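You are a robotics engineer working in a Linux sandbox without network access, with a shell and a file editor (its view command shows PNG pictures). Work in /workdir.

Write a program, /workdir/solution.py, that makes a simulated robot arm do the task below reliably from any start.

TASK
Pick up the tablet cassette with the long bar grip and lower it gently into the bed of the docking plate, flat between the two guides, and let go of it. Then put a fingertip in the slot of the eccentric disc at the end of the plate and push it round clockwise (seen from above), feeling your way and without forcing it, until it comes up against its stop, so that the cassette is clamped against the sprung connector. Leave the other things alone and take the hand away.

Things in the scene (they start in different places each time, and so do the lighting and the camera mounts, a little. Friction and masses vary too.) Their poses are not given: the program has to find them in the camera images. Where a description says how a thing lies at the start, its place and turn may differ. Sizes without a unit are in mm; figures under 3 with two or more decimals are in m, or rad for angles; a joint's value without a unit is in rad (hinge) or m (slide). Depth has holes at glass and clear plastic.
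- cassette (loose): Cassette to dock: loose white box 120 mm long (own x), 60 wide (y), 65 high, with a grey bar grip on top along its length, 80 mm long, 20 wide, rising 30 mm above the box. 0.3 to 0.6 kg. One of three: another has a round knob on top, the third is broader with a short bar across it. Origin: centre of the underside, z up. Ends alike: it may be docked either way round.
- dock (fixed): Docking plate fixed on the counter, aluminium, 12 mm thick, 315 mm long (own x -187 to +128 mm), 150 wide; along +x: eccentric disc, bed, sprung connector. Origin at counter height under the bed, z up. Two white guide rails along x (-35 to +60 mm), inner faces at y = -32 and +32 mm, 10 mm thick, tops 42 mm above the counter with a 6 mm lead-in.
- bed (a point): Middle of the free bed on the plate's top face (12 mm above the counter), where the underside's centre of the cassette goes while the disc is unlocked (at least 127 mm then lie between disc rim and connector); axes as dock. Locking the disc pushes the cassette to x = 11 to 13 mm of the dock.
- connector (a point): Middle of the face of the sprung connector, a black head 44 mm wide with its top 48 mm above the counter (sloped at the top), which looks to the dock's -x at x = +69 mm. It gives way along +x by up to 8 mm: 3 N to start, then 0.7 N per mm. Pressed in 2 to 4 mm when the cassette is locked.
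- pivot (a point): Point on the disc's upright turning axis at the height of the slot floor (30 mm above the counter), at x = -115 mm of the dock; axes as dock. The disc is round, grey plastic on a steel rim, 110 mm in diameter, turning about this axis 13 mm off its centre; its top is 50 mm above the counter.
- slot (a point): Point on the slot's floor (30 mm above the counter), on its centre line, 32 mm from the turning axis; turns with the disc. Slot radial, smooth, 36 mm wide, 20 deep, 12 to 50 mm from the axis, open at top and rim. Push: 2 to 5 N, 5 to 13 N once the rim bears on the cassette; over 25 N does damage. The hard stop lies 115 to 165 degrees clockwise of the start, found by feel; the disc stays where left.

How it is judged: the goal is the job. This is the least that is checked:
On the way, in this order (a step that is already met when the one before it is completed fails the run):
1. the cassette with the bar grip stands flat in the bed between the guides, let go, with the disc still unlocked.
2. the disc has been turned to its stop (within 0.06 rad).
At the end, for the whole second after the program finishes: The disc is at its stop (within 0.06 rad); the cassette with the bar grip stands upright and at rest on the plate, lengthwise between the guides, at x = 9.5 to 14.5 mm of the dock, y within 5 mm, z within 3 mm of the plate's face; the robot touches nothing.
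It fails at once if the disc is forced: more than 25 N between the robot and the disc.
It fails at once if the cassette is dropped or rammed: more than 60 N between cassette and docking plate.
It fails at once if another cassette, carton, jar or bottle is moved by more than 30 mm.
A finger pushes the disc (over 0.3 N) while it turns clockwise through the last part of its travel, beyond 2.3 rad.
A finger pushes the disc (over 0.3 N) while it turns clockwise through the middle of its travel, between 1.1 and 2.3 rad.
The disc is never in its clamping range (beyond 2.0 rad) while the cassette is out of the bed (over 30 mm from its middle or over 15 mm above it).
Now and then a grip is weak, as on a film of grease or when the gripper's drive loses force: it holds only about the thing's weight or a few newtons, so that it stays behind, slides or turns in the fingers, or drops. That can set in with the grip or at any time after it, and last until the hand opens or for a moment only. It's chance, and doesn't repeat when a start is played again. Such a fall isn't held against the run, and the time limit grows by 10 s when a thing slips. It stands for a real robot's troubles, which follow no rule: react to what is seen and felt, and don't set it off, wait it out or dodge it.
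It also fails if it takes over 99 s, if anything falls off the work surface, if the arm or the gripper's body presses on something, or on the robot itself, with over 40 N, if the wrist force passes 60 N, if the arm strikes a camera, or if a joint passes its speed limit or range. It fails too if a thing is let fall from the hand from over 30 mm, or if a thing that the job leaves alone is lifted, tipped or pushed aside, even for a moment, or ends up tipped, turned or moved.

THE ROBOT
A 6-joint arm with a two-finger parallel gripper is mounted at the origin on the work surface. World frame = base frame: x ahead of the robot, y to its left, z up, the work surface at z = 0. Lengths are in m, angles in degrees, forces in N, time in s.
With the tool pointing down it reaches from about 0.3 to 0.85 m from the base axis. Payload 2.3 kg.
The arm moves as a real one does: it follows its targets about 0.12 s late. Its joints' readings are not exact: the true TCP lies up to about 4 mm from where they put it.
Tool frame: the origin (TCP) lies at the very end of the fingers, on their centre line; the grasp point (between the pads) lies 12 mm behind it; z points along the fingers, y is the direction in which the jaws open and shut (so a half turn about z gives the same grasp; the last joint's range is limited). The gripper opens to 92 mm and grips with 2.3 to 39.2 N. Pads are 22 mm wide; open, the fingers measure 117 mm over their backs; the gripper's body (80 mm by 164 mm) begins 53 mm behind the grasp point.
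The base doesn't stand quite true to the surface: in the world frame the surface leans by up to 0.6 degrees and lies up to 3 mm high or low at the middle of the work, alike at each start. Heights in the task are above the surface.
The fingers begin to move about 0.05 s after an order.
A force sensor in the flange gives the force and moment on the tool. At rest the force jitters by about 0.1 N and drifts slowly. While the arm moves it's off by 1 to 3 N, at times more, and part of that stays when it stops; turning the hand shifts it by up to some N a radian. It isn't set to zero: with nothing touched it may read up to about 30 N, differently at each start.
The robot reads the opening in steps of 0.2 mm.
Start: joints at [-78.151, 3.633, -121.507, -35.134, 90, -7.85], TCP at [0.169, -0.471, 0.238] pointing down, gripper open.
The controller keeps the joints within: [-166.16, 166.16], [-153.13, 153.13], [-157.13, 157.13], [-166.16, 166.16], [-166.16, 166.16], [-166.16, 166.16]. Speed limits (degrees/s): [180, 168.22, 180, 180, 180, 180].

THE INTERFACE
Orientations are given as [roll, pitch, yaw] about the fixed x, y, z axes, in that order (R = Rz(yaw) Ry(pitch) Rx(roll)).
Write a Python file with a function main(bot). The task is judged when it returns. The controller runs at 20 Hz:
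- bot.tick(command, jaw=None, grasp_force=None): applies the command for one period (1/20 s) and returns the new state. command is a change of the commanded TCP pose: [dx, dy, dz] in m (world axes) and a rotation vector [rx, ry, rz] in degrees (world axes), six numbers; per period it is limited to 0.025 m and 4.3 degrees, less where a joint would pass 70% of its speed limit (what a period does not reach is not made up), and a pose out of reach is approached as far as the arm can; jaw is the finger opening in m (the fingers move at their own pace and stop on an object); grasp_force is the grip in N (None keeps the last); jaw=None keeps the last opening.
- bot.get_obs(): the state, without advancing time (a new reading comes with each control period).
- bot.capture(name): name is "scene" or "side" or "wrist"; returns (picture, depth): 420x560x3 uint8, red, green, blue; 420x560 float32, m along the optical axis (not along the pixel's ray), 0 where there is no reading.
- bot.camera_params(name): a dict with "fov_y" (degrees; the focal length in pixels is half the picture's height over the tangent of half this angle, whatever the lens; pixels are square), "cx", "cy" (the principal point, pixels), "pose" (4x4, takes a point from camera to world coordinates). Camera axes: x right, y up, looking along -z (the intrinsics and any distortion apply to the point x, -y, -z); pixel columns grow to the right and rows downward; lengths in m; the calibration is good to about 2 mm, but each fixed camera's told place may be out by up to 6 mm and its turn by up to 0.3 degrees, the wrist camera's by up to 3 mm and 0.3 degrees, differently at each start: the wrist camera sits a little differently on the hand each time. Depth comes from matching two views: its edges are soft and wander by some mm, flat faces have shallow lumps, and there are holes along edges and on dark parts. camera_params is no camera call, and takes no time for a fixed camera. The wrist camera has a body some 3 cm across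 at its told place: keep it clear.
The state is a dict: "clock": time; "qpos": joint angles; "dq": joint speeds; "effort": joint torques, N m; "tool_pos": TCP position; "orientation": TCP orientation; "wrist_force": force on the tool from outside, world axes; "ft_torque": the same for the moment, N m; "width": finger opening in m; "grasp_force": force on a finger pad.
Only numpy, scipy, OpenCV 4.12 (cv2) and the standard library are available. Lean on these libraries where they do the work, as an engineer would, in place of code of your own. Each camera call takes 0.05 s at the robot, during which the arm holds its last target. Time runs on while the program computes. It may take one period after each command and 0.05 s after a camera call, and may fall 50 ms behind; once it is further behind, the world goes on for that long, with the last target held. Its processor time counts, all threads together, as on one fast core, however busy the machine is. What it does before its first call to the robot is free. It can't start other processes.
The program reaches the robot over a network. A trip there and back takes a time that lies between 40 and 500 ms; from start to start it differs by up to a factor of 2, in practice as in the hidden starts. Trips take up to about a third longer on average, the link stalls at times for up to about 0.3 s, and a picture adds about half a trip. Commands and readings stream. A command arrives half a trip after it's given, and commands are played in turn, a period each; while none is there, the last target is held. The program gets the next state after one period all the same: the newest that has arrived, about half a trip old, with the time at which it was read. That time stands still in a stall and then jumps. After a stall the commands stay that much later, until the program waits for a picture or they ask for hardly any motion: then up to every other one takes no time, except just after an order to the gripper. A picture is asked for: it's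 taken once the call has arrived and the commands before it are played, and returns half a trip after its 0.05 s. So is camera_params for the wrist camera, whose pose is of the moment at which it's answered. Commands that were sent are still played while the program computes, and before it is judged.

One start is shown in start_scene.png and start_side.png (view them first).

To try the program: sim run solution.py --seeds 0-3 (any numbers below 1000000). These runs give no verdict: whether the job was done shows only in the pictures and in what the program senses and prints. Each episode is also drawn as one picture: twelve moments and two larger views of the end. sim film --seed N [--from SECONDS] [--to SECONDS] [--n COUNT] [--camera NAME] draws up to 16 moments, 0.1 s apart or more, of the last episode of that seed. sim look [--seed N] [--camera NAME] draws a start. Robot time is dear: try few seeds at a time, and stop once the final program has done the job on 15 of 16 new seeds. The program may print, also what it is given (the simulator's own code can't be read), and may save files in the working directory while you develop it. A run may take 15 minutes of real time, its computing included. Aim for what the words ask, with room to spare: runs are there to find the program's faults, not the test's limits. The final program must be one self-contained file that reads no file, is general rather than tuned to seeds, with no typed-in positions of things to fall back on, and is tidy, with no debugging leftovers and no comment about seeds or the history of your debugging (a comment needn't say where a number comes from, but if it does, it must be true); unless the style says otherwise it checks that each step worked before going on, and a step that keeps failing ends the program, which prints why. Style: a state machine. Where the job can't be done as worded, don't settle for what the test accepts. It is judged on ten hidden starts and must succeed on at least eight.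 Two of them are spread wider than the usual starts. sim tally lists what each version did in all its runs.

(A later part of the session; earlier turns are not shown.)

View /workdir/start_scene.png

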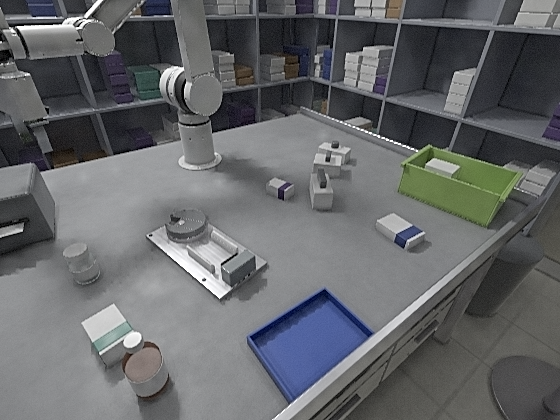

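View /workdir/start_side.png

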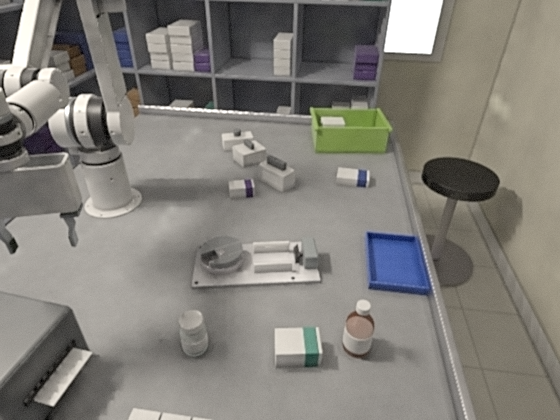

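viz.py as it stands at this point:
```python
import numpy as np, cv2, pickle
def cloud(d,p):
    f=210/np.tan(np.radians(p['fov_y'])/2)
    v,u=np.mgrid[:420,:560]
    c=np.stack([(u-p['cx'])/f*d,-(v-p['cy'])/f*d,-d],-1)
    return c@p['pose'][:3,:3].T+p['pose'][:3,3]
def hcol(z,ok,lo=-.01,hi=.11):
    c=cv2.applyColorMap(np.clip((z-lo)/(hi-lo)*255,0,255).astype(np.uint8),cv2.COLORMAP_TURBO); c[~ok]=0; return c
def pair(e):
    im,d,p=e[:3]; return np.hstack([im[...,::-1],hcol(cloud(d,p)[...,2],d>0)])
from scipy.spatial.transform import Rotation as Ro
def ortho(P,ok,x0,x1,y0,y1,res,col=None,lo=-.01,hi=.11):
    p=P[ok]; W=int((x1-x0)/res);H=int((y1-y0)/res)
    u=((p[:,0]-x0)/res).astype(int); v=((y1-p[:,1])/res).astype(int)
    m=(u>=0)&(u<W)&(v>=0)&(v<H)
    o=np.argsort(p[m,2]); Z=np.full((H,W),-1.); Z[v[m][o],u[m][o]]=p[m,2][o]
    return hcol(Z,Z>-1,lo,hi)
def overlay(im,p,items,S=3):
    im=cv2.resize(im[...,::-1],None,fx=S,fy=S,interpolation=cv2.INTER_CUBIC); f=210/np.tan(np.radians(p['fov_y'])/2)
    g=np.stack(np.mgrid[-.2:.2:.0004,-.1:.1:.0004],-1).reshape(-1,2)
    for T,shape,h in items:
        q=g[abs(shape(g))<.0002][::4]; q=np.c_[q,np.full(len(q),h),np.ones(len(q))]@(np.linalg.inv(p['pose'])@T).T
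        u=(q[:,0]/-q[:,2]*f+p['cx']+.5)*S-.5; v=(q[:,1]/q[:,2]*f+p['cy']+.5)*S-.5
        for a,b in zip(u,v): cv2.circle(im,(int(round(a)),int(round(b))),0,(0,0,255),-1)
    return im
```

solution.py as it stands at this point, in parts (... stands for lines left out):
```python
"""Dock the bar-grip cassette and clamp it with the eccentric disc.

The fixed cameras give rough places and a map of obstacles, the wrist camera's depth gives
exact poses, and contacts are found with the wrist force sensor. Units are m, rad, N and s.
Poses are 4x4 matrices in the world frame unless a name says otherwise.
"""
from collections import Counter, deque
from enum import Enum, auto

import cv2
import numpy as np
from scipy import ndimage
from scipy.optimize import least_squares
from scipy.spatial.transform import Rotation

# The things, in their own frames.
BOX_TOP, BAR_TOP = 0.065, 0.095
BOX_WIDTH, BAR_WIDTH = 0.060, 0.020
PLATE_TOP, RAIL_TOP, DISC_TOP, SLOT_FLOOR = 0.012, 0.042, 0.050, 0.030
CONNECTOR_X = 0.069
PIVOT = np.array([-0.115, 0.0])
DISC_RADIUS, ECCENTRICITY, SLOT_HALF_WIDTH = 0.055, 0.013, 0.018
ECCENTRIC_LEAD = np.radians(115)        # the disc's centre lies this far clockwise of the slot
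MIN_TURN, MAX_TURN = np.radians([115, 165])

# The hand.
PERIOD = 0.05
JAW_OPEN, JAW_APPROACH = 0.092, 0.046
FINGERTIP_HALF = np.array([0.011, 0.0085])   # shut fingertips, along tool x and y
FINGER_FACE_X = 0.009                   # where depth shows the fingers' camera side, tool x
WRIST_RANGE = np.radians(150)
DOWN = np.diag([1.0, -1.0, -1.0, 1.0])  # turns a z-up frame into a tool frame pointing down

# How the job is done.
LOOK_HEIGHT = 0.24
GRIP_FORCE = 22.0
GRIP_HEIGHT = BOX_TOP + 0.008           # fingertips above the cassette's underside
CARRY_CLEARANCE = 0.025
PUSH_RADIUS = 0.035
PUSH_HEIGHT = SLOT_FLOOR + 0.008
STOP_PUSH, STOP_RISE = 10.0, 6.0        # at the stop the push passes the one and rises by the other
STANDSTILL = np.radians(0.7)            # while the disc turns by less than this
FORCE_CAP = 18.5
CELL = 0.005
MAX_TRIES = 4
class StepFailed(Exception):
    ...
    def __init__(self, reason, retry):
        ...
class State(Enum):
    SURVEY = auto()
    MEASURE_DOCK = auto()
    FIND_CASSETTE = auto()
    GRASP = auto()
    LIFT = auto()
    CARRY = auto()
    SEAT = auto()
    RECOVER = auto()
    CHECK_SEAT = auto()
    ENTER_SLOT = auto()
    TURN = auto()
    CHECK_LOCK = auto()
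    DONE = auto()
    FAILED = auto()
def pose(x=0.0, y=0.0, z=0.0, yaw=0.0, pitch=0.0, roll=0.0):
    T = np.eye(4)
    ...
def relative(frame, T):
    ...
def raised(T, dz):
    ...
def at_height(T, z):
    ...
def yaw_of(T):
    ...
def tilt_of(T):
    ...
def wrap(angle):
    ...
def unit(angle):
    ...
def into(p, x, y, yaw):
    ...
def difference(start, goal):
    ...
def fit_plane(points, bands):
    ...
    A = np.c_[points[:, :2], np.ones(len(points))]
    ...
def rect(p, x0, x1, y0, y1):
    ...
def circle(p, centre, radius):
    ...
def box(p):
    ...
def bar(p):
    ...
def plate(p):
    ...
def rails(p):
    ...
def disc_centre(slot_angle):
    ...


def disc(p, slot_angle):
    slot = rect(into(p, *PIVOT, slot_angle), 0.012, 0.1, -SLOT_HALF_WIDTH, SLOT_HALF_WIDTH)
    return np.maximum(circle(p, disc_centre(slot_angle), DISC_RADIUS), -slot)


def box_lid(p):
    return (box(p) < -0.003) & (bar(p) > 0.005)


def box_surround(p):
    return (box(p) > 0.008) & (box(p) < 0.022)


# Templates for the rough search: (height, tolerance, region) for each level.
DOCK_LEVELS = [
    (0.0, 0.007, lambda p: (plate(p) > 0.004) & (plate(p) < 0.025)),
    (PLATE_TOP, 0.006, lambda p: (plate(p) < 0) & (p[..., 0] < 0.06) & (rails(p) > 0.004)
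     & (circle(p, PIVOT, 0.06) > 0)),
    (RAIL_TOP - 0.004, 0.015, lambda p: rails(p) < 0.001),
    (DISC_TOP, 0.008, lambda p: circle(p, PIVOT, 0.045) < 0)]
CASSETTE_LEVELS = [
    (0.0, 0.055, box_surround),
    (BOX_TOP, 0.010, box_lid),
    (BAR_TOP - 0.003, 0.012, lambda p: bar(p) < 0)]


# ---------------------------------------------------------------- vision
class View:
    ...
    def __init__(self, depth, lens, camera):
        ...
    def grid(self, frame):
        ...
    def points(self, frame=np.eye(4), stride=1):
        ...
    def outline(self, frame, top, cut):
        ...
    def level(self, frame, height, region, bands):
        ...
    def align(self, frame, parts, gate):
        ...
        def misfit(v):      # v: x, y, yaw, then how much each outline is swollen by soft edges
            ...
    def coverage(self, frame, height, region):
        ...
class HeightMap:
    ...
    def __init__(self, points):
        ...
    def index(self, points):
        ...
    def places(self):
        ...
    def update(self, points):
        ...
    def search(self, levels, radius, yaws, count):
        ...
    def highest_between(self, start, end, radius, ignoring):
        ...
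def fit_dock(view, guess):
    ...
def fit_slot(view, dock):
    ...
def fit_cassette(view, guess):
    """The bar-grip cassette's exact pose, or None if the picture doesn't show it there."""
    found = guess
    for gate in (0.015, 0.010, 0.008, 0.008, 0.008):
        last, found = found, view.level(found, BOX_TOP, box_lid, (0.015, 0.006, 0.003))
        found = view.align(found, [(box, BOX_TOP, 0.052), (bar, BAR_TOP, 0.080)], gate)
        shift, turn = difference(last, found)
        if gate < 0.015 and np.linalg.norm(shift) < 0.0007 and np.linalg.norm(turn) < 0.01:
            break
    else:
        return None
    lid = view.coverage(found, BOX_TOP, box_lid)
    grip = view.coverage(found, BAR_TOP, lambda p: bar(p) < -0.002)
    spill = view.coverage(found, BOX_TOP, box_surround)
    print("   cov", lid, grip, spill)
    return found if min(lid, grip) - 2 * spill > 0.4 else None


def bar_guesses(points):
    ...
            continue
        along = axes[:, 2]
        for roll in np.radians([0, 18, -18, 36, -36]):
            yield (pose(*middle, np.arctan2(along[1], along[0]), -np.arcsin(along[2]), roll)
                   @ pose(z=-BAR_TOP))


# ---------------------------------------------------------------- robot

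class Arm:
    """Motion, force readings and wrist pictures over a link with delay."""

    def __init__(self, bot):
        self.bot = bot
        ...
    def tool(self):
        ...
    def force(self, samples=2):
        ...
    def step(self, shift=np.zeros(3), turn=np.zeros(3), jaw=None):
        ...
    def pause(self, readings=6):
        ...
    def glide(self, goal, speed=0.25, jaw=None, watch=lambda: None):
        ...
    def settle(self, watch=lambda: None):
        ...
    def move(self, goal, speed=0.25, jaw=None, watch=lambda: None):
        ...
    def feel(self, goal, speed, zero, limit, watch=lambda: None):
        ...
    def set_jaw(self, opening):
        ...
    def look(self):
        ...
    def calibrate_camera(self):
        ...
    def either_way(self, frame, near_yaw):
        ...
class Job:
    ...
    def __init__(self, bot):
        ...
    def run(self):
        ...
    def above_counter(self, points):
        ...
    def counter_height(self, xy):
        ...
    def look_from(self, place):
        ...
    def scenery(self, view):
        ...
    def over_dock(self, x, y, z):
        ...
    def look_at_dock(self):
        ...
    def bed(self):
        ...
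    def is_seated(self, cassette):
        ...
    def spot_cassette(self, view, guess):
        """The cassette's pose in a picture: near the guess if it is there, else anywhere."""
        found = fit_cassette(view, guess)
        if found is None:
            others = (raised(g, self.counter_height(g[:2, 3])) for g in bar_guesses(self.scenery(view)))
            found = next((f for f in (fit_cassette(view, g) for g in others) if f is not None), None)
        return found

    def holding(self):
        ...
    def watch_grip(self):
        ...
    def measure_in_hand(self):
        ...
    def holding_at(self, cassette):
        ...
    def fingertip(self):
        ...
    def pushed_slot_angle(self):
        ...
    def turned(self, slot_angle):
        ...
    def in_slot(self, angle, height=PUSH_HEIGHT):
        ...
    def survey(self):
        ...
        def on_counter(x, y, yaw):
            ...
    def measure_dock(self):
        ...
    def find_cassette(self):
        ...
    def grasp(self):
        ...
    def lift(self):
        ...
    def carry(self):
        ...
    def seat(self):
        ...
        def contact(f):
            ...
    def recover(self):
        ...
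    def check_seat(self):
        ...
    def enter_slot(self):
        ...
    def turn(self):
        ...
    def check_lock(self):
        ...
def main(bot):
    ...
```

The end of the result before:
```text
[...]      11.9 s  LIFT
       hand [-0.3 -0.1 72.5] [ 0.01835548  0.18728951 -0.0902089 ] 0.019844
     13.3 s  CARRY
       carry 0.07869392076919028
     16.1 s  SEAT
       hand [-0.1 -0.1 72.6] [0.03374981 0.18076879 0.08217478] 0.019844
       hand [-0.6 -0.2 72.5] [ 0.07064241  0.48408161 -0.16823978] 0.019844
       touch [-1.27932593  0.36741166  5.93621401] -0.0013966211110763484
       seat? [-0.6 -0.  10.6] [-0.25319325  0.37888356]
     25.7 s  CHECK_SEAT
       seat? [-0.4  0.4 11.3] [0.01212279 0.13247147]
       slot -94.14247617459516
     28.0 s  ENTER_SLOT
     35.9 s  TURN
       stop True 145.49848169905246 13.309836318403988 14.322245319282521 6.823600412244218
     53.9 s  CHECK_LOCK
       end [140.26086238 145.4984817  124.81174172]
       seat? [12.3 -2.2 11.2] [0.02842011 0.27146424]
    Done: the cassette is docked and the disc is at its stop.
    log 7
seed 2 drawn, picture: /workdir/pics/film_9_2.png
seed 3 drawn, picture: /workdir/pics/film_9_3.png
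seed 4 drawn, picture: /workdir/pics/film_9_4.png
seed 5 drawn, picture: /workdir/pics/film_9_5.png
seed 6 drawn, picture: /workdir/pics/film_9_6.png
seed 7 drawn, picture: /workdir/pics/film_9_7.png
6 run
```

```bash
cd /workdir; sed -i 's/^FINGER_FACE_X = 0.009  /FINGER_FACE_X = 0.0105 /' solution.py
cat > drop.py <<'E'
import sys, numpy as np, json
sys.path.insert(0,'/workdir')
import solution, dev
class Drop(dev.Log):
    J=None; done=False; n=0
    def tick(s,c,jaw=None,grasp_force=None):
        J=s.J
        if J and not s.done and J.in_hand is not None and 0.017<J.arm.state['width']<0.023 and J.arm.state['grasp_force']>0:
            if np.linalg.norm(J.arm.target[:2,3]-J.bed()[:2,3])<s.dist:
                s.done=True; s.n=4; print('INJECT',J.arm.state['clock'],s.dist)
        if s.n:
            s.n-=1; jaw=0.026 if s.n else 0.0
        return super().tick(c,jaw,grasp_force)
def main(bot):
    L=Drop(bot); J=solution.Job(L); L.J=J
    opts=json.load(open('/workdir/inj.json'))
    L.dist=float(np.random.default_rng(int(abs(bot.get_obs()['wrist_force'][0])*1e6)).uniform(*opts))
    J.enter_slot=lambda: solution.State.DONE
    try: J.run()
    finally: dev.save(L,J)
E
echo '[0.03,0.2]' > inj.json; sim run drop.py --seeds 8-13 > o.txt; grep -v '^ *T \|cov' o.txt
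```

```text
seed 8: ran (35.24 s, 1.48 s of it while the program computed)
  peaks (forces smoothed over 0.04 s; joint_speed as a share of its limit): {'wrist_N': 6.37, 'joint_speed': 0.36}
  printed:
      0.0 s  SURVEY
    cal 0.009787225 1.9095838e-05
       0.70567805 [ 0.55  -0.075  0.14 ] [[0.633, 0.52, 0.28, 0.209], [0.371, 0.44, -0.465, 0.419], [0.211, 0.645, 0.65, 0.0]]
      0.2 s  MEASURE_DOCK
       dock [ 0.54552158 -0.07574368 -0.00117951] [   9.58249856 -116.48028238]
      3.7 s  FIND_CASSETTE
       seat? [ 32.8 360.4  -0.5] [3.57961676 0.16848067]
      5.6 s  GRASP
      9.6 s  LIFT
       hand [ 0.3  0.3 71.6] [-0.13014571  0.113285    0.09543253] 0.019844
     10.7 s  CARRY
       carry 0.07595692473811694
    INJECT 12.5833 0.16523761246773866
             CARRY failed: the cassette has left the fingers
     13.0 s  RECOVER
     14.2 s  FIND_CASSETTE
       seat? [-34.9 105.6  -0.3] [0.01461326 0.35672575]
     16.1 s  GRASP
     20.1 s  LIFT
       hand [-0.6  0.2 72.3] [-0.14538941  0.25891704 -0.2327069 ] 0.019844
     21.3 s  CARRY
       carry 0.0750850764231164
     23.0 s  SEAT
       hand [-0.7  0.2 72.4] [-0.13056837  0.20338066 -0.30980527] 0.019844
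       hand [-1.1  0.3 72.4] [-0.11882256  0.38007922 -0.00705431] 0.019844
       touch [-1.95183711  0.42343969  7.11299901] -0.0002612941771020609
       seat? [ 1.1 -0.4 11.7] [0.29999573 0.31792254]
     31.6 s  CHECK_SEAT
       seat? [ 1.2 -0.2 11.8] [0.25812132 0.03908674]
       slot -116.35409120353447
     33.8 s  ENTER_SLOT
    Done: the cassette is docked and the disc is at its stop.
    log 12
seed 9: ran (22.81 s, 1.32 s of it while the program computed)
  peaks (forces smoothed over 0.04 s; joint_speed as a share of its limit): {'wrist_N': 4.96, 'joint_speed': 0.35}
  printed:
      0.0 s  SURVEY
    cal 0.010520995 0.0021905843
       0.7031628 [ 0.545 -0.096  0.14 ] [[0.472, 0.355, 0.334, 0.419], [0.38, 0.475, -0.416, 0.0], [0.255, 0.78, 0.484, 0.0]]
      0.2 s  MEASURE_DOCK
       dock [ 0.55326182 -0.09710239 -0.00123865] [  9.37674671 -70.51076472]
      3.8 s  FIND_CASSETTE
       seat? [-118.8  455.9   -0.9] [17.32923649  0.30378252]
      7.7 s  GRASP
     11.7 s  LIFT
       hand [-0.1  0.1 71.3] [-0.14982708  0.09858849 -0.21410808] 0.019844
     12.9 s  CARRY
       carry 0.10255434948705244
    INJECT 15.7667 0.05659220621216557
             CARRY failed: the cassette has left the fingers
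     16.2 s  RECOVER
     17.3 s  FIND_CASSETTE
             FIND_CASSETTE failed: no upright cassette with the bar grip is seen
     18.7 s  FIND_CASSETTE
             FIND_CASSETTE failed: no upright cassette with the bar grip is seen
     19.6 s  FIND_CASSETTE
             FIND_CASSETTE failed: no upright cassette with the bar grip is seen
     20.5 s  FIND_CASSETTE
             FIND_CASSETTE failed: no upright cassette with the bar grip is seen
    Giving up: no upright cassette with the bar grip is seen
    log 10
seed 10: ran (24.41 s, 1.32 s of it while the program computed)
  peaks (forces smoothed over 0.04 s; joint_speed as a share of its limit): {'wrist_N': 4.32, 'joint_speed': 0.57}
  printed:
      0.0 s  SURVEY
    cal 0.0086393505 -0.0008766949
       0.7240469 [ 0.555 -0.176  6.004] [[0.77, 0.56, 0.289, 2.094], [0.372, 0.485, -0.411, 2.723], [0.31, 0.425, -0.656, 0.0]]
      0.3 s  MEASURE_DOCK
       dock [ 0.55263163 -0.18159181 -0.00490439] [ -12.17443064 -102.07101326]
      5.2 s  FIND_CASSETTE
       seat? [-92.3 454.4  -3.1] [129.36383157   0.35665686]
      9.1 s  GRASP
     13.2 s  LIFT
       hand [-0.4 -0.2 71.3] [ 0.10091155  0.26935235 -0.03493262] 0.019844
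     14.3 s  CARRY
       carry 0.09071157579021305
    INJECT 17.0333 0.07454604574163365
             CARRY failed: the cassette has left the fingers
     17.5 s  RECOVER
     18.7 s  FIND_CASSETTE
             FIND_CASSETTE failed: no upright cassette with the bar grip is seen
     20.1 s  FIND_CASSETTE
             FIND_CASSETTE failed: no upright cassette with the bar grip is seen
     21.1 s  FIND_CASSETTE
             FIND_CASSETTE failed: no upright cassette with the bar grip is seen
     22.1 s  FIND_CASSETTE
             FIND_CASSETTE failed: no upright cassette with the bar grip is seen
    Giving up: no upright cassette with the bar grip is seen
    log 11
seed 11: ran (22.42 s, 1.42 s of it while the program computed)
  peaks (forces smoothed over 0.04 s; joint_speed as a share of its limit): {'wrist_N': 4.68, 'joint_speed': 0.55}
  printed:
      0.0 s  SURVEY
    cal 0.008260986 0.001682207
       0.72414535 [ 0.575 -0.032  6.004] [[0.556, 0.32, 0.283, 2.304], [0.374, 0.435, -0.662, 0.0], [0.34, 0.445, -0.447, 0.0]]
      0.2 s  MEASURE_DOCK
       dock [ 0.57904464 -0.03552256 -0.00288622] [ -16.21007977 -132.91817149]
      5.4 s  FIND_CASSETTE
       seat? [-338.4  236.    -1. ] [143.1256085    0.37524443]
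      7.5 s  GRASP
     11.5 s  LIFT
       hand [-0.4  0.1 71.5] [0.04871406 0.23974373 0.07085982] 0.019844
     12.8 s  CARRY
       carry 0.10420458864269008
    INJECT 15.4167 0.053316974931978095
             CARRY failed: the cassette has left the fingers
     15.8 s  RECOVER
     16.9 s  FIND_CASSETTE
             FIND_CASSETTE failed: no upright cassette with the bar grip is seen
     18.3 s  FIND_CASSETTE
             FIND_CASSETTE failed: no upright cassette with the bar grip is seen
     19.2 s  FIND_CASSETTE
             FIND_CASSETTE failed: no upright cassette with the bar grip is seen
     20.1 s  FIND_CASSETTE
             FIND_CASSETTE failed: no upright cassette with the bar grip is seen
    Giving up: no upright cassette with the bar grip is seen
    log 9
seed 12: ran (23.36 s, 1.38 s of it while the program computed)
  peaks (forces smoothed over 0.04 s; joint_speed as a share of its limit): {'wrist_N': 6.08, 'joint_speed': 0.37}
  printed:
      0.0 s  SURVEY
    cal 0.011482844 0.00091283023
       0.73666817 [ 0.555 -0.146  6.004] [[0.678, 0.415, 0.234, 2.723], [0.355, 0.49, -0.441, 0.0], [0.275, 0.79, 0.479, 0.0]]
      0.3 s  MEASURE_DOCK
       dock [ 0.55206966 -0.14700055 -0.0009301 ] [ -11.32859874 -121.2436158 ]
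      5.3 s  FIND_CASSETTE
       seat? [-216.2  348.8   -2.2] [170.54486767   0.17332255]
      7.5 s  GRASP
     11.6 s  LIFT
       hand [ 0.1 -0.3 71.4] [0.08352144 0.16273612 0.05208516] 0.019844
     12.9 s  CARRY
       carry 0.07587370988613848
    INJECT 15.475 0.041572054747616424
             CARRY failed: the cassette has left the fingers
     15.9 s  RECOVER
     17.0 s  FIND_CASSETTE
             FIND_CASSETTE failed: no upright cassette with the bar grip is seen
     19.0 s  FIND_CASSETTE
             FIND_CASSETTE failed: no upright cassette with the bar grip is seen
     20.0 s  FIND_CASSETTE
             FIND_CASSETTE failed: no upright cassette with the bar grip is seen
     20.9 s  FIND_CASSETTE
             FIND_CASSETTE failed: no upright cassette with the bar grip is seen
    Giving up: no upright cassette with the bar grip is seen
    log 14
seed 13: ran (21.49 s, 1.39 s of it while the program computed)
  peaks (forces smoothed over 0.04 s; joint_speed as a share of its limit): {'wrist_N': 4.56, 'joint_speed': 0.35}
  printed:
      0.0 s  SURVEY
    cal 0.010352314 0.0025188252
       0.702535 [ 0.635 -0.043  6.144] [[0.645, 0.58, 0.157, 0.628], [0.305, 0.455, -0.453, 2.723], [0.264, 0.73, 0.462, 0.0]]
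      0.2 s  MEASURE_DOCK
       dock [ 0.63847182 -0.0455508  -0.00117648] [  -8.51414345 -123.16241687]
      5.5 s  FIND_CASSETTE
       seat? [-8.190e+01  1.987e+02  1.000e-01] [43.31454172  0.14325273]
      7.3 s  GRASP
     11.2 s  LIFT
       hand [-0.2  0.3 71.3] [-0.15896668  0.07254105 -0.18664192] 0.019844
     12.3 s  CARRY
       carry 0.07966340554307261
    INJECT 13.9167 0.057841358886827045
             CARRY failed: the cassette has left the fingers
     14.3 s  RECOVER
     15.4 s  FIND_CASSETTE
             FIND_CASSETTE failed: no upright cassette with the bar grip is seen
     17.3 s  FIND_CASSETTE
             FIND_CASSETTE failed: no upright cassette with the bar grip is seen
     18.2 s  FIND_CASSETTE
             FIND_CASSETTE failed: no upright cassette with the bar grip is seen
     19.1 s  FIND_CASSETTE
             FIND_CASSETTE failed: no upright cassette with the bar grip is seen
    Giving up: no upright cassette with the bar grip is seen
    log 13
seed 8 drawn, picture: /workdir/pics/film_15_8.png
seed 9 drawn, picture: /workdir/pics/film_15_9.png
seed 10 drawn, picture: /workdir/pics/film_15_10.png
seed 11 drawn, picture: /workdir/pics/film_15_11.png
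seed 12 drawn, picture: /workdir/pics/film_15_12.png
seed 13 drawn, picture: /workdir/pics/film_15_13.png
6 run
```

```bash
cd /workdir; cat > last.py <<'E'
from viz import *; import sys
ims=[]
for k in sys.argv[1:]:
    k,i=(k.split(':')+['-1'])[:2]
    D=pickle.load(open(f'data/r{k}.pkl','rb')); n,im,d,o=D['pics'][int(i)]
    T=np.eye(4); T[:3,:3]=Ro.from_euler('xyz',o['orientation'],degrees=True).as_matrix(); T[:3,3]=o['tool_pos']
    ims.append(pair((im,d,dict(D['par']['wrist'],pose=T@D['mount']))))
if len(ims)%2: ims.append(ims[0]*0)
cv2.imwrite('m.png',np.vstack([np.hstack(ims[i:i+2]) for i in range(0,len(ims),2)]))
E
python3 last.py 10 11 9 14 13 10:3
```

View /workdir/m.png

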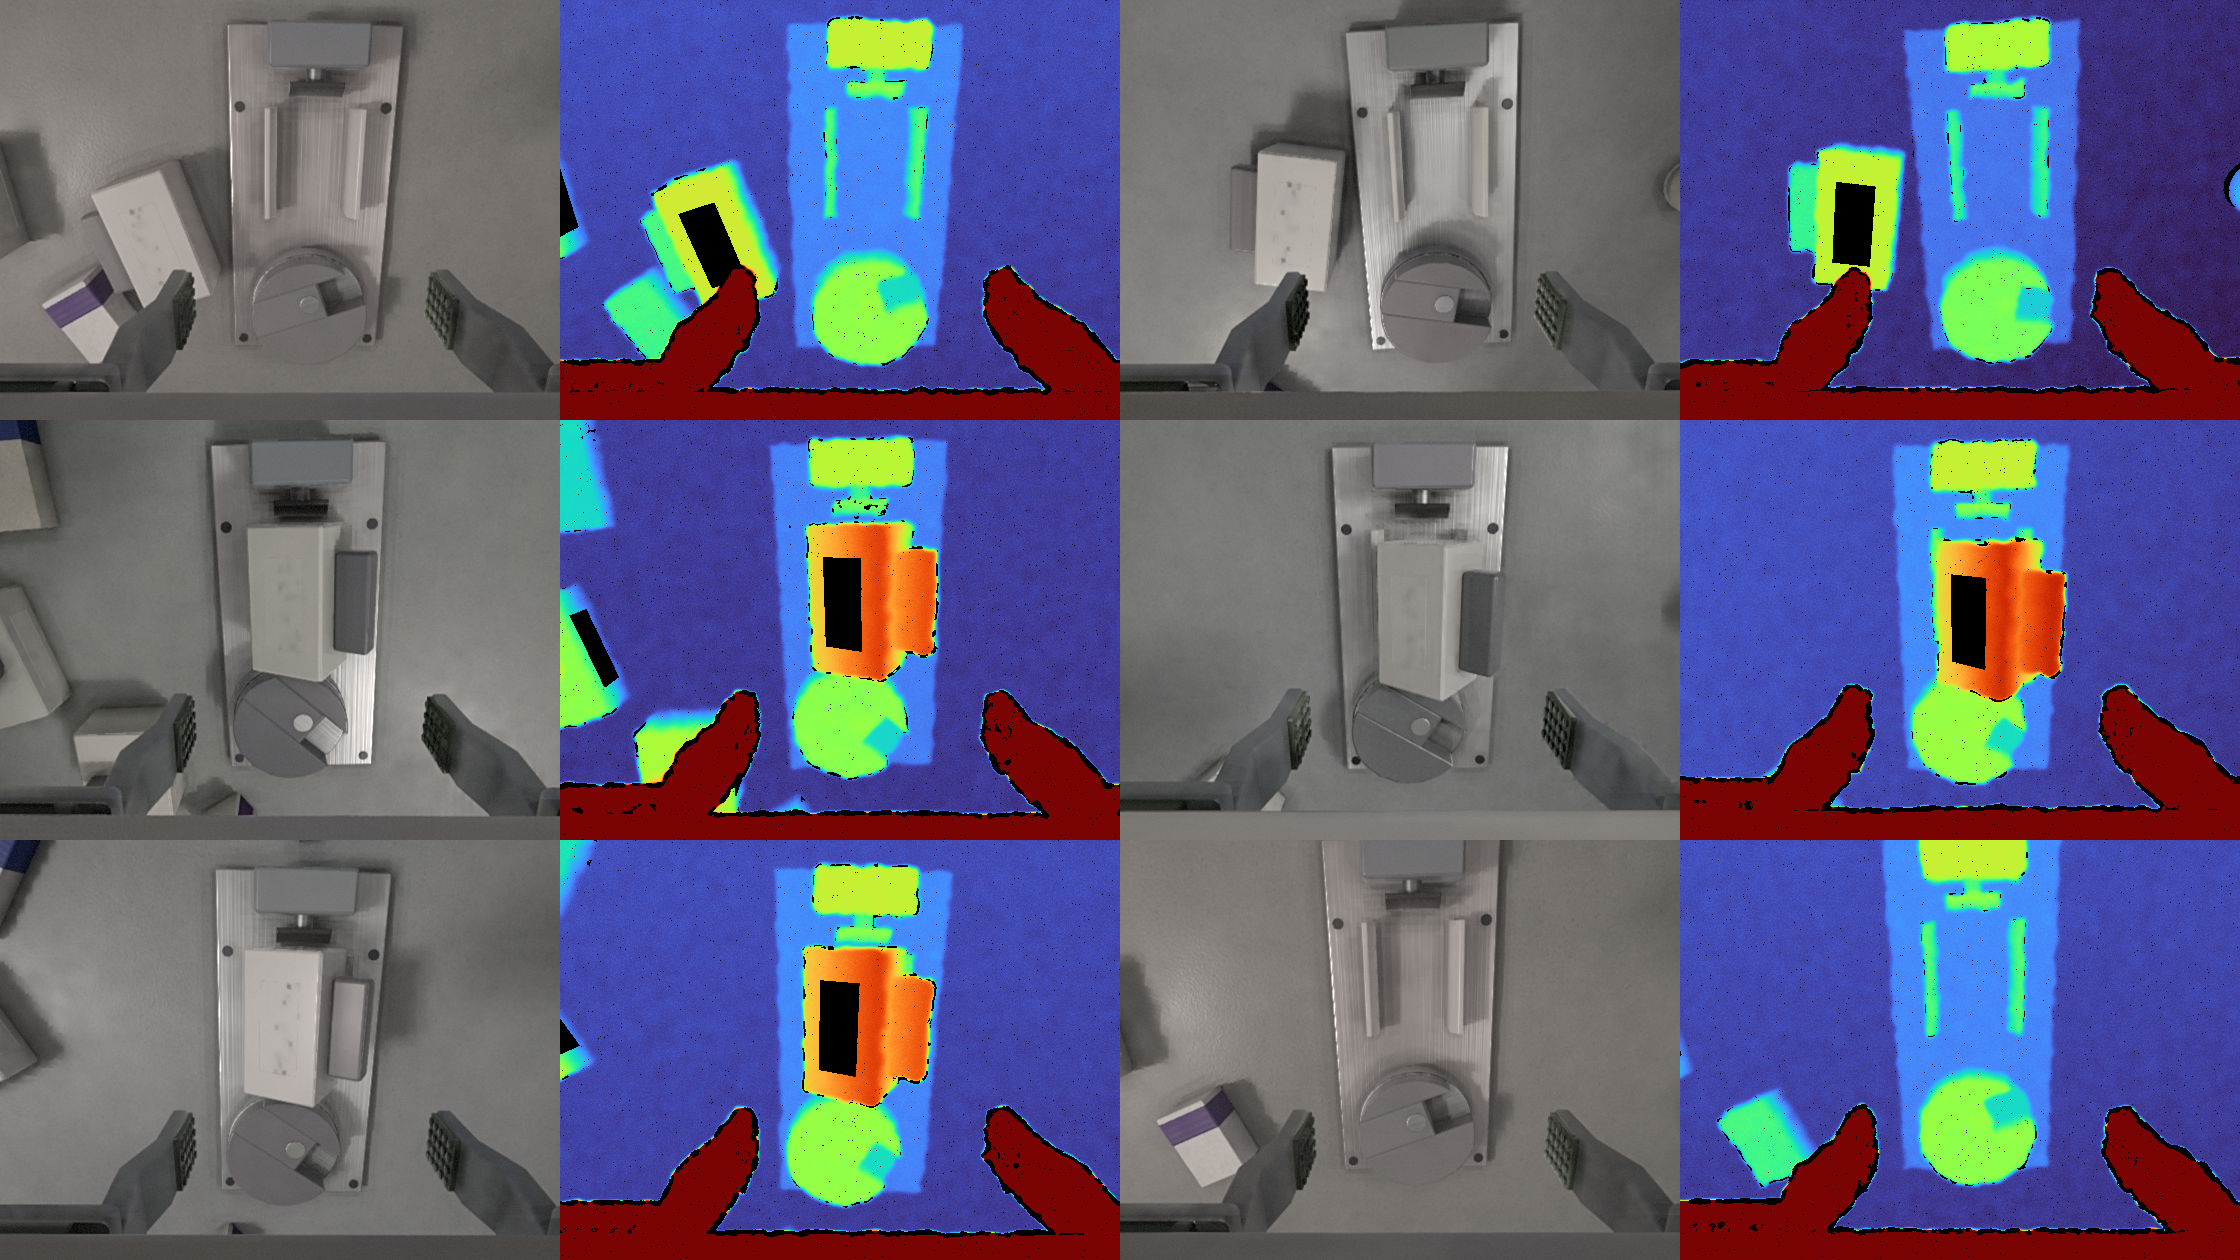

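```bash
cd /workdir; cp solution.py v1.py; python3 - <<'E'
s=open('solution.py').read()
def rep(a,b,new):
    global s
    i=s.index(a); j=s.index(b,i); s=s[:i]+new+s[j:]
def sub(a,b):
    global s
    assert s.count(a)==1,a; s=s.replace(a,b)
rep("def box_lid(p):","# Templates",'''def cassette_solid(p):
    """Signed distance of points in space to the cassette."""
    return np.minimum(np.maximum(box(p), np.abs(p[..., 2] - BOX_TOP / 2) - BOX_TOP / 2),
                      np.maximum(bar(p), np.abs(p[..., 2] - BAR_TOP / 2) - BAR_TOP / 2))


class Stance(NamedTuple):
    """How the cassette looks from above, in a frame turned by `turn` from its own."""
    turn: np.ndarray
    box: Callable
    box_top: float
    bar: Callable
    bar_top: float

    def face(self, p):
        return (self.box(p) < -0.003) & (self.bar(p) > 0.005)

    def surround(self, p):
        return (self.box(p) > 0.008) & (self.box(p) < 0.022)


UPRIGHT = Stance(np.eye(4), box, BOX_TOP, bar, BAR_TOP)
ON_SIDE = Stance(pose(roll=-np.pi / 2), lambda p: rect(p, -0.060, 0.060, -BOX_TOP, 0), BOX_WIDTH / 2,
                 lambda p: rect(p, -0.040, 0.040, -BAR_TOP, -BOX_TOP), BAR_WIDTH / 2)

''')
sub("0.055, box_surround)","0.055, UPRIGHT.surround)")
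sub("0.010, box_lid)","0.010, UPRIGHT.face)")
sub("from enum import Enum, auto\n","from enum import Enum, auto\nfrom typing import Callable, NamedTuple\n")
rep("    found = guess\n    for gate in (0.015","# ---------------------------------------------------------------- robot",'''    stance = UPRIGHT if abs(guess[2, 1]) < 0.7 else ON_SIDE
    if stance is ON_SIDE and guess[2, 1] < 0:
        guess = guess @ pose(yaw=np.pi)
    parts = [(stance.box, stance.box_top, stance.box_top - 0.012), (stance.bar, stance.bar_top, stance.bar_top - 0.014)]
    found = guess @ stance.turn
    for gate in (0.015, 0.010, 0.008, 0.008, 0.008):
        last = found
        found = view.align(view.level(last, stance.box_top, stance.face, (0.015, 0.006, 0.003)), parts, gate)
        shift, turn = difference(last, found)
        if gate < 0.015 and np.linalg.norm(shift) < 0.0007 and np.linalg.norm(turn) < 0.01:
            break
    else:
        return None
    face = view.coverage(found, stance.box_top, stance.face)
    grip = view.coverage(found, stance.bar_top, lambda p: stance.bar(p) < -0.002)
    spill = view.coverage(found, stance.box_top, stance.surround)
    print("   cov", face, grip, spill)
    return found @ np.linalg.inv(stance.turn) if min(face, grip) - 2 * spill > 0.4 else None


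def cassette_guesses(points, count=4):
    """Likely poses of a fallen cassette: its solid, at any roll, laid into each tall heap of points."""
    tall = points[points[:, 2] > DISC_TOP + 0.004]
    if len(tall) < 100:
        return []
    heights = HeightMap(tall)
    labels = ndimage.label(ndimage.maximum_filter(heights.z > 0, 2))[0][tuple(heights.index(tall).T)]
    guesses = []
    for label in np.flatnonzero(np.bincount(labels) > 250):
        heap = tall[labels == label]
        (x, y), sides, angle = cv2.minAreaRect(heap[:, :2].astype(np.float32))
        if not 0.1 < max(sides) < 0.16:
            continue
        near = points[(circle(points, (x, y), 0.085) < 0) & (points[:, 2] > 0.02)]
        near = near[::max(1, len(near) // 400)]
        centre = pose(x, y, heap[:, 2].max() - 0.045, np.radians(angle + 90 * (sides[1] > sides[0])))
        for roll in np.radians(np.arange(-90, 91, 30)):
            def placed(v):
                return centre @ pose(*v) @ pose(roll=roll) @ pose(z=-0.04)

            def misfit(v):
                T = placed(v)
                return cassette_solid((near - T[:3, 3]) @ T[:3, :3])

            v = np.zeros(6)
            for scale in (0.008, 0.003):
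                fit = least_squares(misfit, v, loss="arctan", f_scale=scale ** 1, x_scale=[1, 1, 1, 20, 20, 20], max_nfev=10)
                v = fit.x
            guesses.append((np.mean(np.abs(fit.fun) < 0.003), placed(v)))
    return [T for _, T in sorted(guesses, key=lambda g: -g[0])[:count]]


''')
sub("scale ** 1","scale")
sub("bar_guesses(self","cassette_guesses(self")
open('solution.py','w').write(s)
E
cat > t4.py <<'E'
import pickle,time,sys; from solution import *
np.set_printoptions(suppress=True,precision=1)
for k in sys.argv[1:]:
    k,i=(k.split(':')+['-1'])[:2]
    D=pickle.load(open(f'data/r{k}.pkl','rb')); n,im,d,o=D['pics'][int(i)]
    J=Job.__new__(Job); J.counter=D['counter']; J.arm=Arm.__new__(Arm); J.arm.state=o
    V=View(d,D['par']['wrist'],J.arm.tool@D['mount']); t=time.process_time()
    G=cassette_guesses(J.scenery(V)); print('==',k,time.process_time()-t)
    for g in G:
        g=raised(g,J.counter_height(g[:2,3])); f=fit_cassette(V,g)
        d=lambda T:None if T is None else (relative(D['dock'],T)[:3,3]*1e3,Rotation.from_matrix(relative(D['dock'],T)[:3,:3]).as_euler('xyz',degrees=True))
        print(d(g),d(f))
E
python3 t4.py 10 11 9 14 13 12 4:4 5:4
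```

```text
== 10 0.1150335640000002
   cov 0.7962962962962963 0.0 0.0
(array([-55.8, 134.6,  -5.2]), array([-0.1,  0.7, 18.6])) None
   cov 0.542713567839196 0.0 0.0
(array([-66.3, 167.9,  29.6]), array([90. ,  0.5, 18.7])) None
   cov 0.550251256281407 0.8333333333333334 0.0
(array([-47.8, 108.2,  27.2]), array([-74.5,   1.9,  17.8])) (array([-43.9, 105.7,  29.8]), array([  89.9,   -0.2, -161.5]))
   cov 0.550251256281407 0.8333333333333334 0.0
(array([-47.8, 108.2,  27.2]), array([-74.5,   1.9,  17.8])) (array([-43.9, 105.7,  29.8]), array([  89.9,   -0.2, -161.5]))
== 11 0.11322597999999995
   cov 0.9120370370370371 0.013157894736842105 0.0
(array([-28.9, 125.2,  -5.4]), array([  0.6,  -0.3, 168.6])) None
   cov 0.6507537688442211 0.9824561403508771 0.0
(array([-33.5,  93.8,  25.2]), array([ 74. ,  -0.2, 172. ])) (array([-33.1,  94.3,  29.8]), array([ 90.2,   0. , 169.2]))
   cov 0.7060301507537688 0.5175438596491229 0.005208333333333333
(array([ -9. , 175.2,   6.5]), array([-58.6,  -0.1, 170. ])) (array([-15.1, 170.7,   8.1]), array([57.8,  1.5, -9.3]))
   cov 0.6507537688442211 0.9824561403508771 0.0
(array([-39.1,  94. ,  25. ]), array([ 74.1,  -3.1, 162.4])) (array([-33.1,  94.3,  29.8]), array([ 90.2,   0. , 169.2]))
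== 9 0.11085275900000013
   cov 0.6809045226130653 1.0 0.0
(array([ 2.1, 30.4, 37.5]), array([-60.3,  -0.3, 179.5])) (array([ 3. , 29.2, 38.2]), array([60.4,  0.1, -0.1]))
   cov 1.0 0.0 0.0
(array([  1.5, -18. ,  24.6]), array([ 29.6,  -0.4, 179.9])) None
   cov 0.6457286432160804 0.37719298245614036 0.0
(array([ -2.1, -52.7,  59.5]), array([ 89.9,   0. , 176.3])) None
(array([ 0.8, 27.2, 34.4]), array([-44.1,  -0.3, 179.9])) None
== 14 0.10855670500000025
   cov 0.6407035175879398 1.0 0.0026041666666666665
(array([-9.3, 20.1, 35.4]), array([ -52.9,   -0.8, -179.9])) (array([-8.5, 20.1, 35.8]), array([53.3,  0.3,  0.1]))
   cov 0.6407035175879398 1.0 0.0026041666666666665
(array([-9.3, 20.1, 35.4]), array([ -52.9,   -0.8, -179.9])) (array([-8.5, 20.1, 35.8]), array([53.3,  0.3,  0.1]))
   cov 1.0 0.0 0.007853403141361256
(array([ -9.2, -29.2,  28.7]), array([  37. ,   -1. , -179.7])) None
   cov 0.6658291457286433 0.49122807017543857 0.0
(array([ -7.9, -58.1,  68.6]), array([  98. ,    0. , -177.9])) (array([-10.1, -56.2,  65.4]), array([  94.7,   -1.1, -178.7]))
== 13 0.11233946100000036
   cov 1.0 0.0 0.0
(array([  6.1, -13.1,  22.9]), array([  26.5,   -0.4, -179.8])) None
   cov 0.6758793969849246 1.0 0.0
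(array([10.6, 33.4, 33.1]), array([-46.2,   3.7, 174.1])) (array([ 7. , 33.5, 39. ]), array([63.6, -0.2, -0.1]))
   cov 0.6758793969849246 1.0 0.0
(array([10.7, 33.3, 33.1]), array([-46.2,   3.8, 174.1])) (array([ 7. , 33.5, 39. ]), array([63.6, -0.2, -0.1]))
   cov 0.6507537688442211 0.37719298245614036 0.0
(array([ 16.3, -47.6,  56.5]), array([  87.3,   -0.6, -179.2])) None
== 12 0.10687727399999991
   cov 0.9814814814814815 1.0 0.0
(array([ 0.3,  0.7, 11.6]), array([1. , 0.4, 1.6])) (array([ 1.2, -0.2, 11.8]), array([0. , 0. , 0.3]))
   cov 0.9814814814814815 1.0 0.0
(array([ 0.3,  0.7, 11.6]), array([1. , 0.4, 1.6])) (array([ 1.2, -0.2, 11.8]), array([0. , 0. , 0.3]))
   cov 0.9814814814814815 1.0 0.0
(array([ 0.3,  0.7, 11.6]), array([1. , 0.4, 1.6])) (array([ 1.2, -0.2, 11.8]), array([0. , 0. , 0.3]))
   cov 0.4045226130653266 0.07017543859649122 0.2942708333333333
(array([-9.7, 33.6, 34.8]), array([62. , -0.2,  0.2])) None
== 4 0.19985028000000016
   cov 0.9629629629629629 1.0 0.0
(array([-133.1,  557.1,   -0.6]), array([  1.2,   0. , 122.8])) (array([-131.2,  557.4,   -0.7]), array([  0.6,  -0.1, 123.5]))
   cov 0.9629629629629629 1.0 0.0
(array([-133.1,  557.1,   -0.6]), array([  1.2,   0. , 122.8])) (array([-131.2,  557.4,   -0.7]), array([  0.6,  -0.1, 123.5]))
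   cov 0.9629629629629629 1.0 0.0
(array([-132.9,  557.4,   -0.6]), array([  1.3,   0. , 121.8])) (array([-131.2,  557.4,   -0.7]), array([  0.5,  -0.1, 123.5]))
   cov 0.9629629629629629 1.0 0.0
(array([-133. ,  557.1,   -0.7]), array([  1.3,  -0. , 123.2])) (array([-131.2,  557.4,   -0.7]), array([  0.6,  -0.1, 123.5]))
== 5 0.10419819999999991
   cov 0.9675925925925926 1.0 0.0
(array([-250. ,  441.4,   -1.9]), array([  0.4,  -0.5, 168. ])) (array([-247.9,  441.4,   -1.9]), array([  0.2,  -0. , 166.5]))
   cov 0.9675925925925926 1.0 0.0
(array([-250. ,  441.4,   -1.9]), array([  0.4,  -0.5, 168. ])) (array([-247.9,  441.4,   -1.9]), array([  0.2,  -0. , 166.5]))
   cov 0.9675925925925926 1.0 0.0
(array([-250. ,  441.4,   -1.9]), array([  0.4,  -0.5, 168. ])) (array([-247.9,  441.4,   -1.9]), array([  0.2,  -0. , 166.5]))
   cov 0.9675925925925926 1.0 0.0
(array([-250. ,  441.4,   -1.9]), array([  0.4,  -0.5, 168. ])) (array([-247.9,  441.4,   -1.9]), array([  0.2,  -0. , 166.5]))
```

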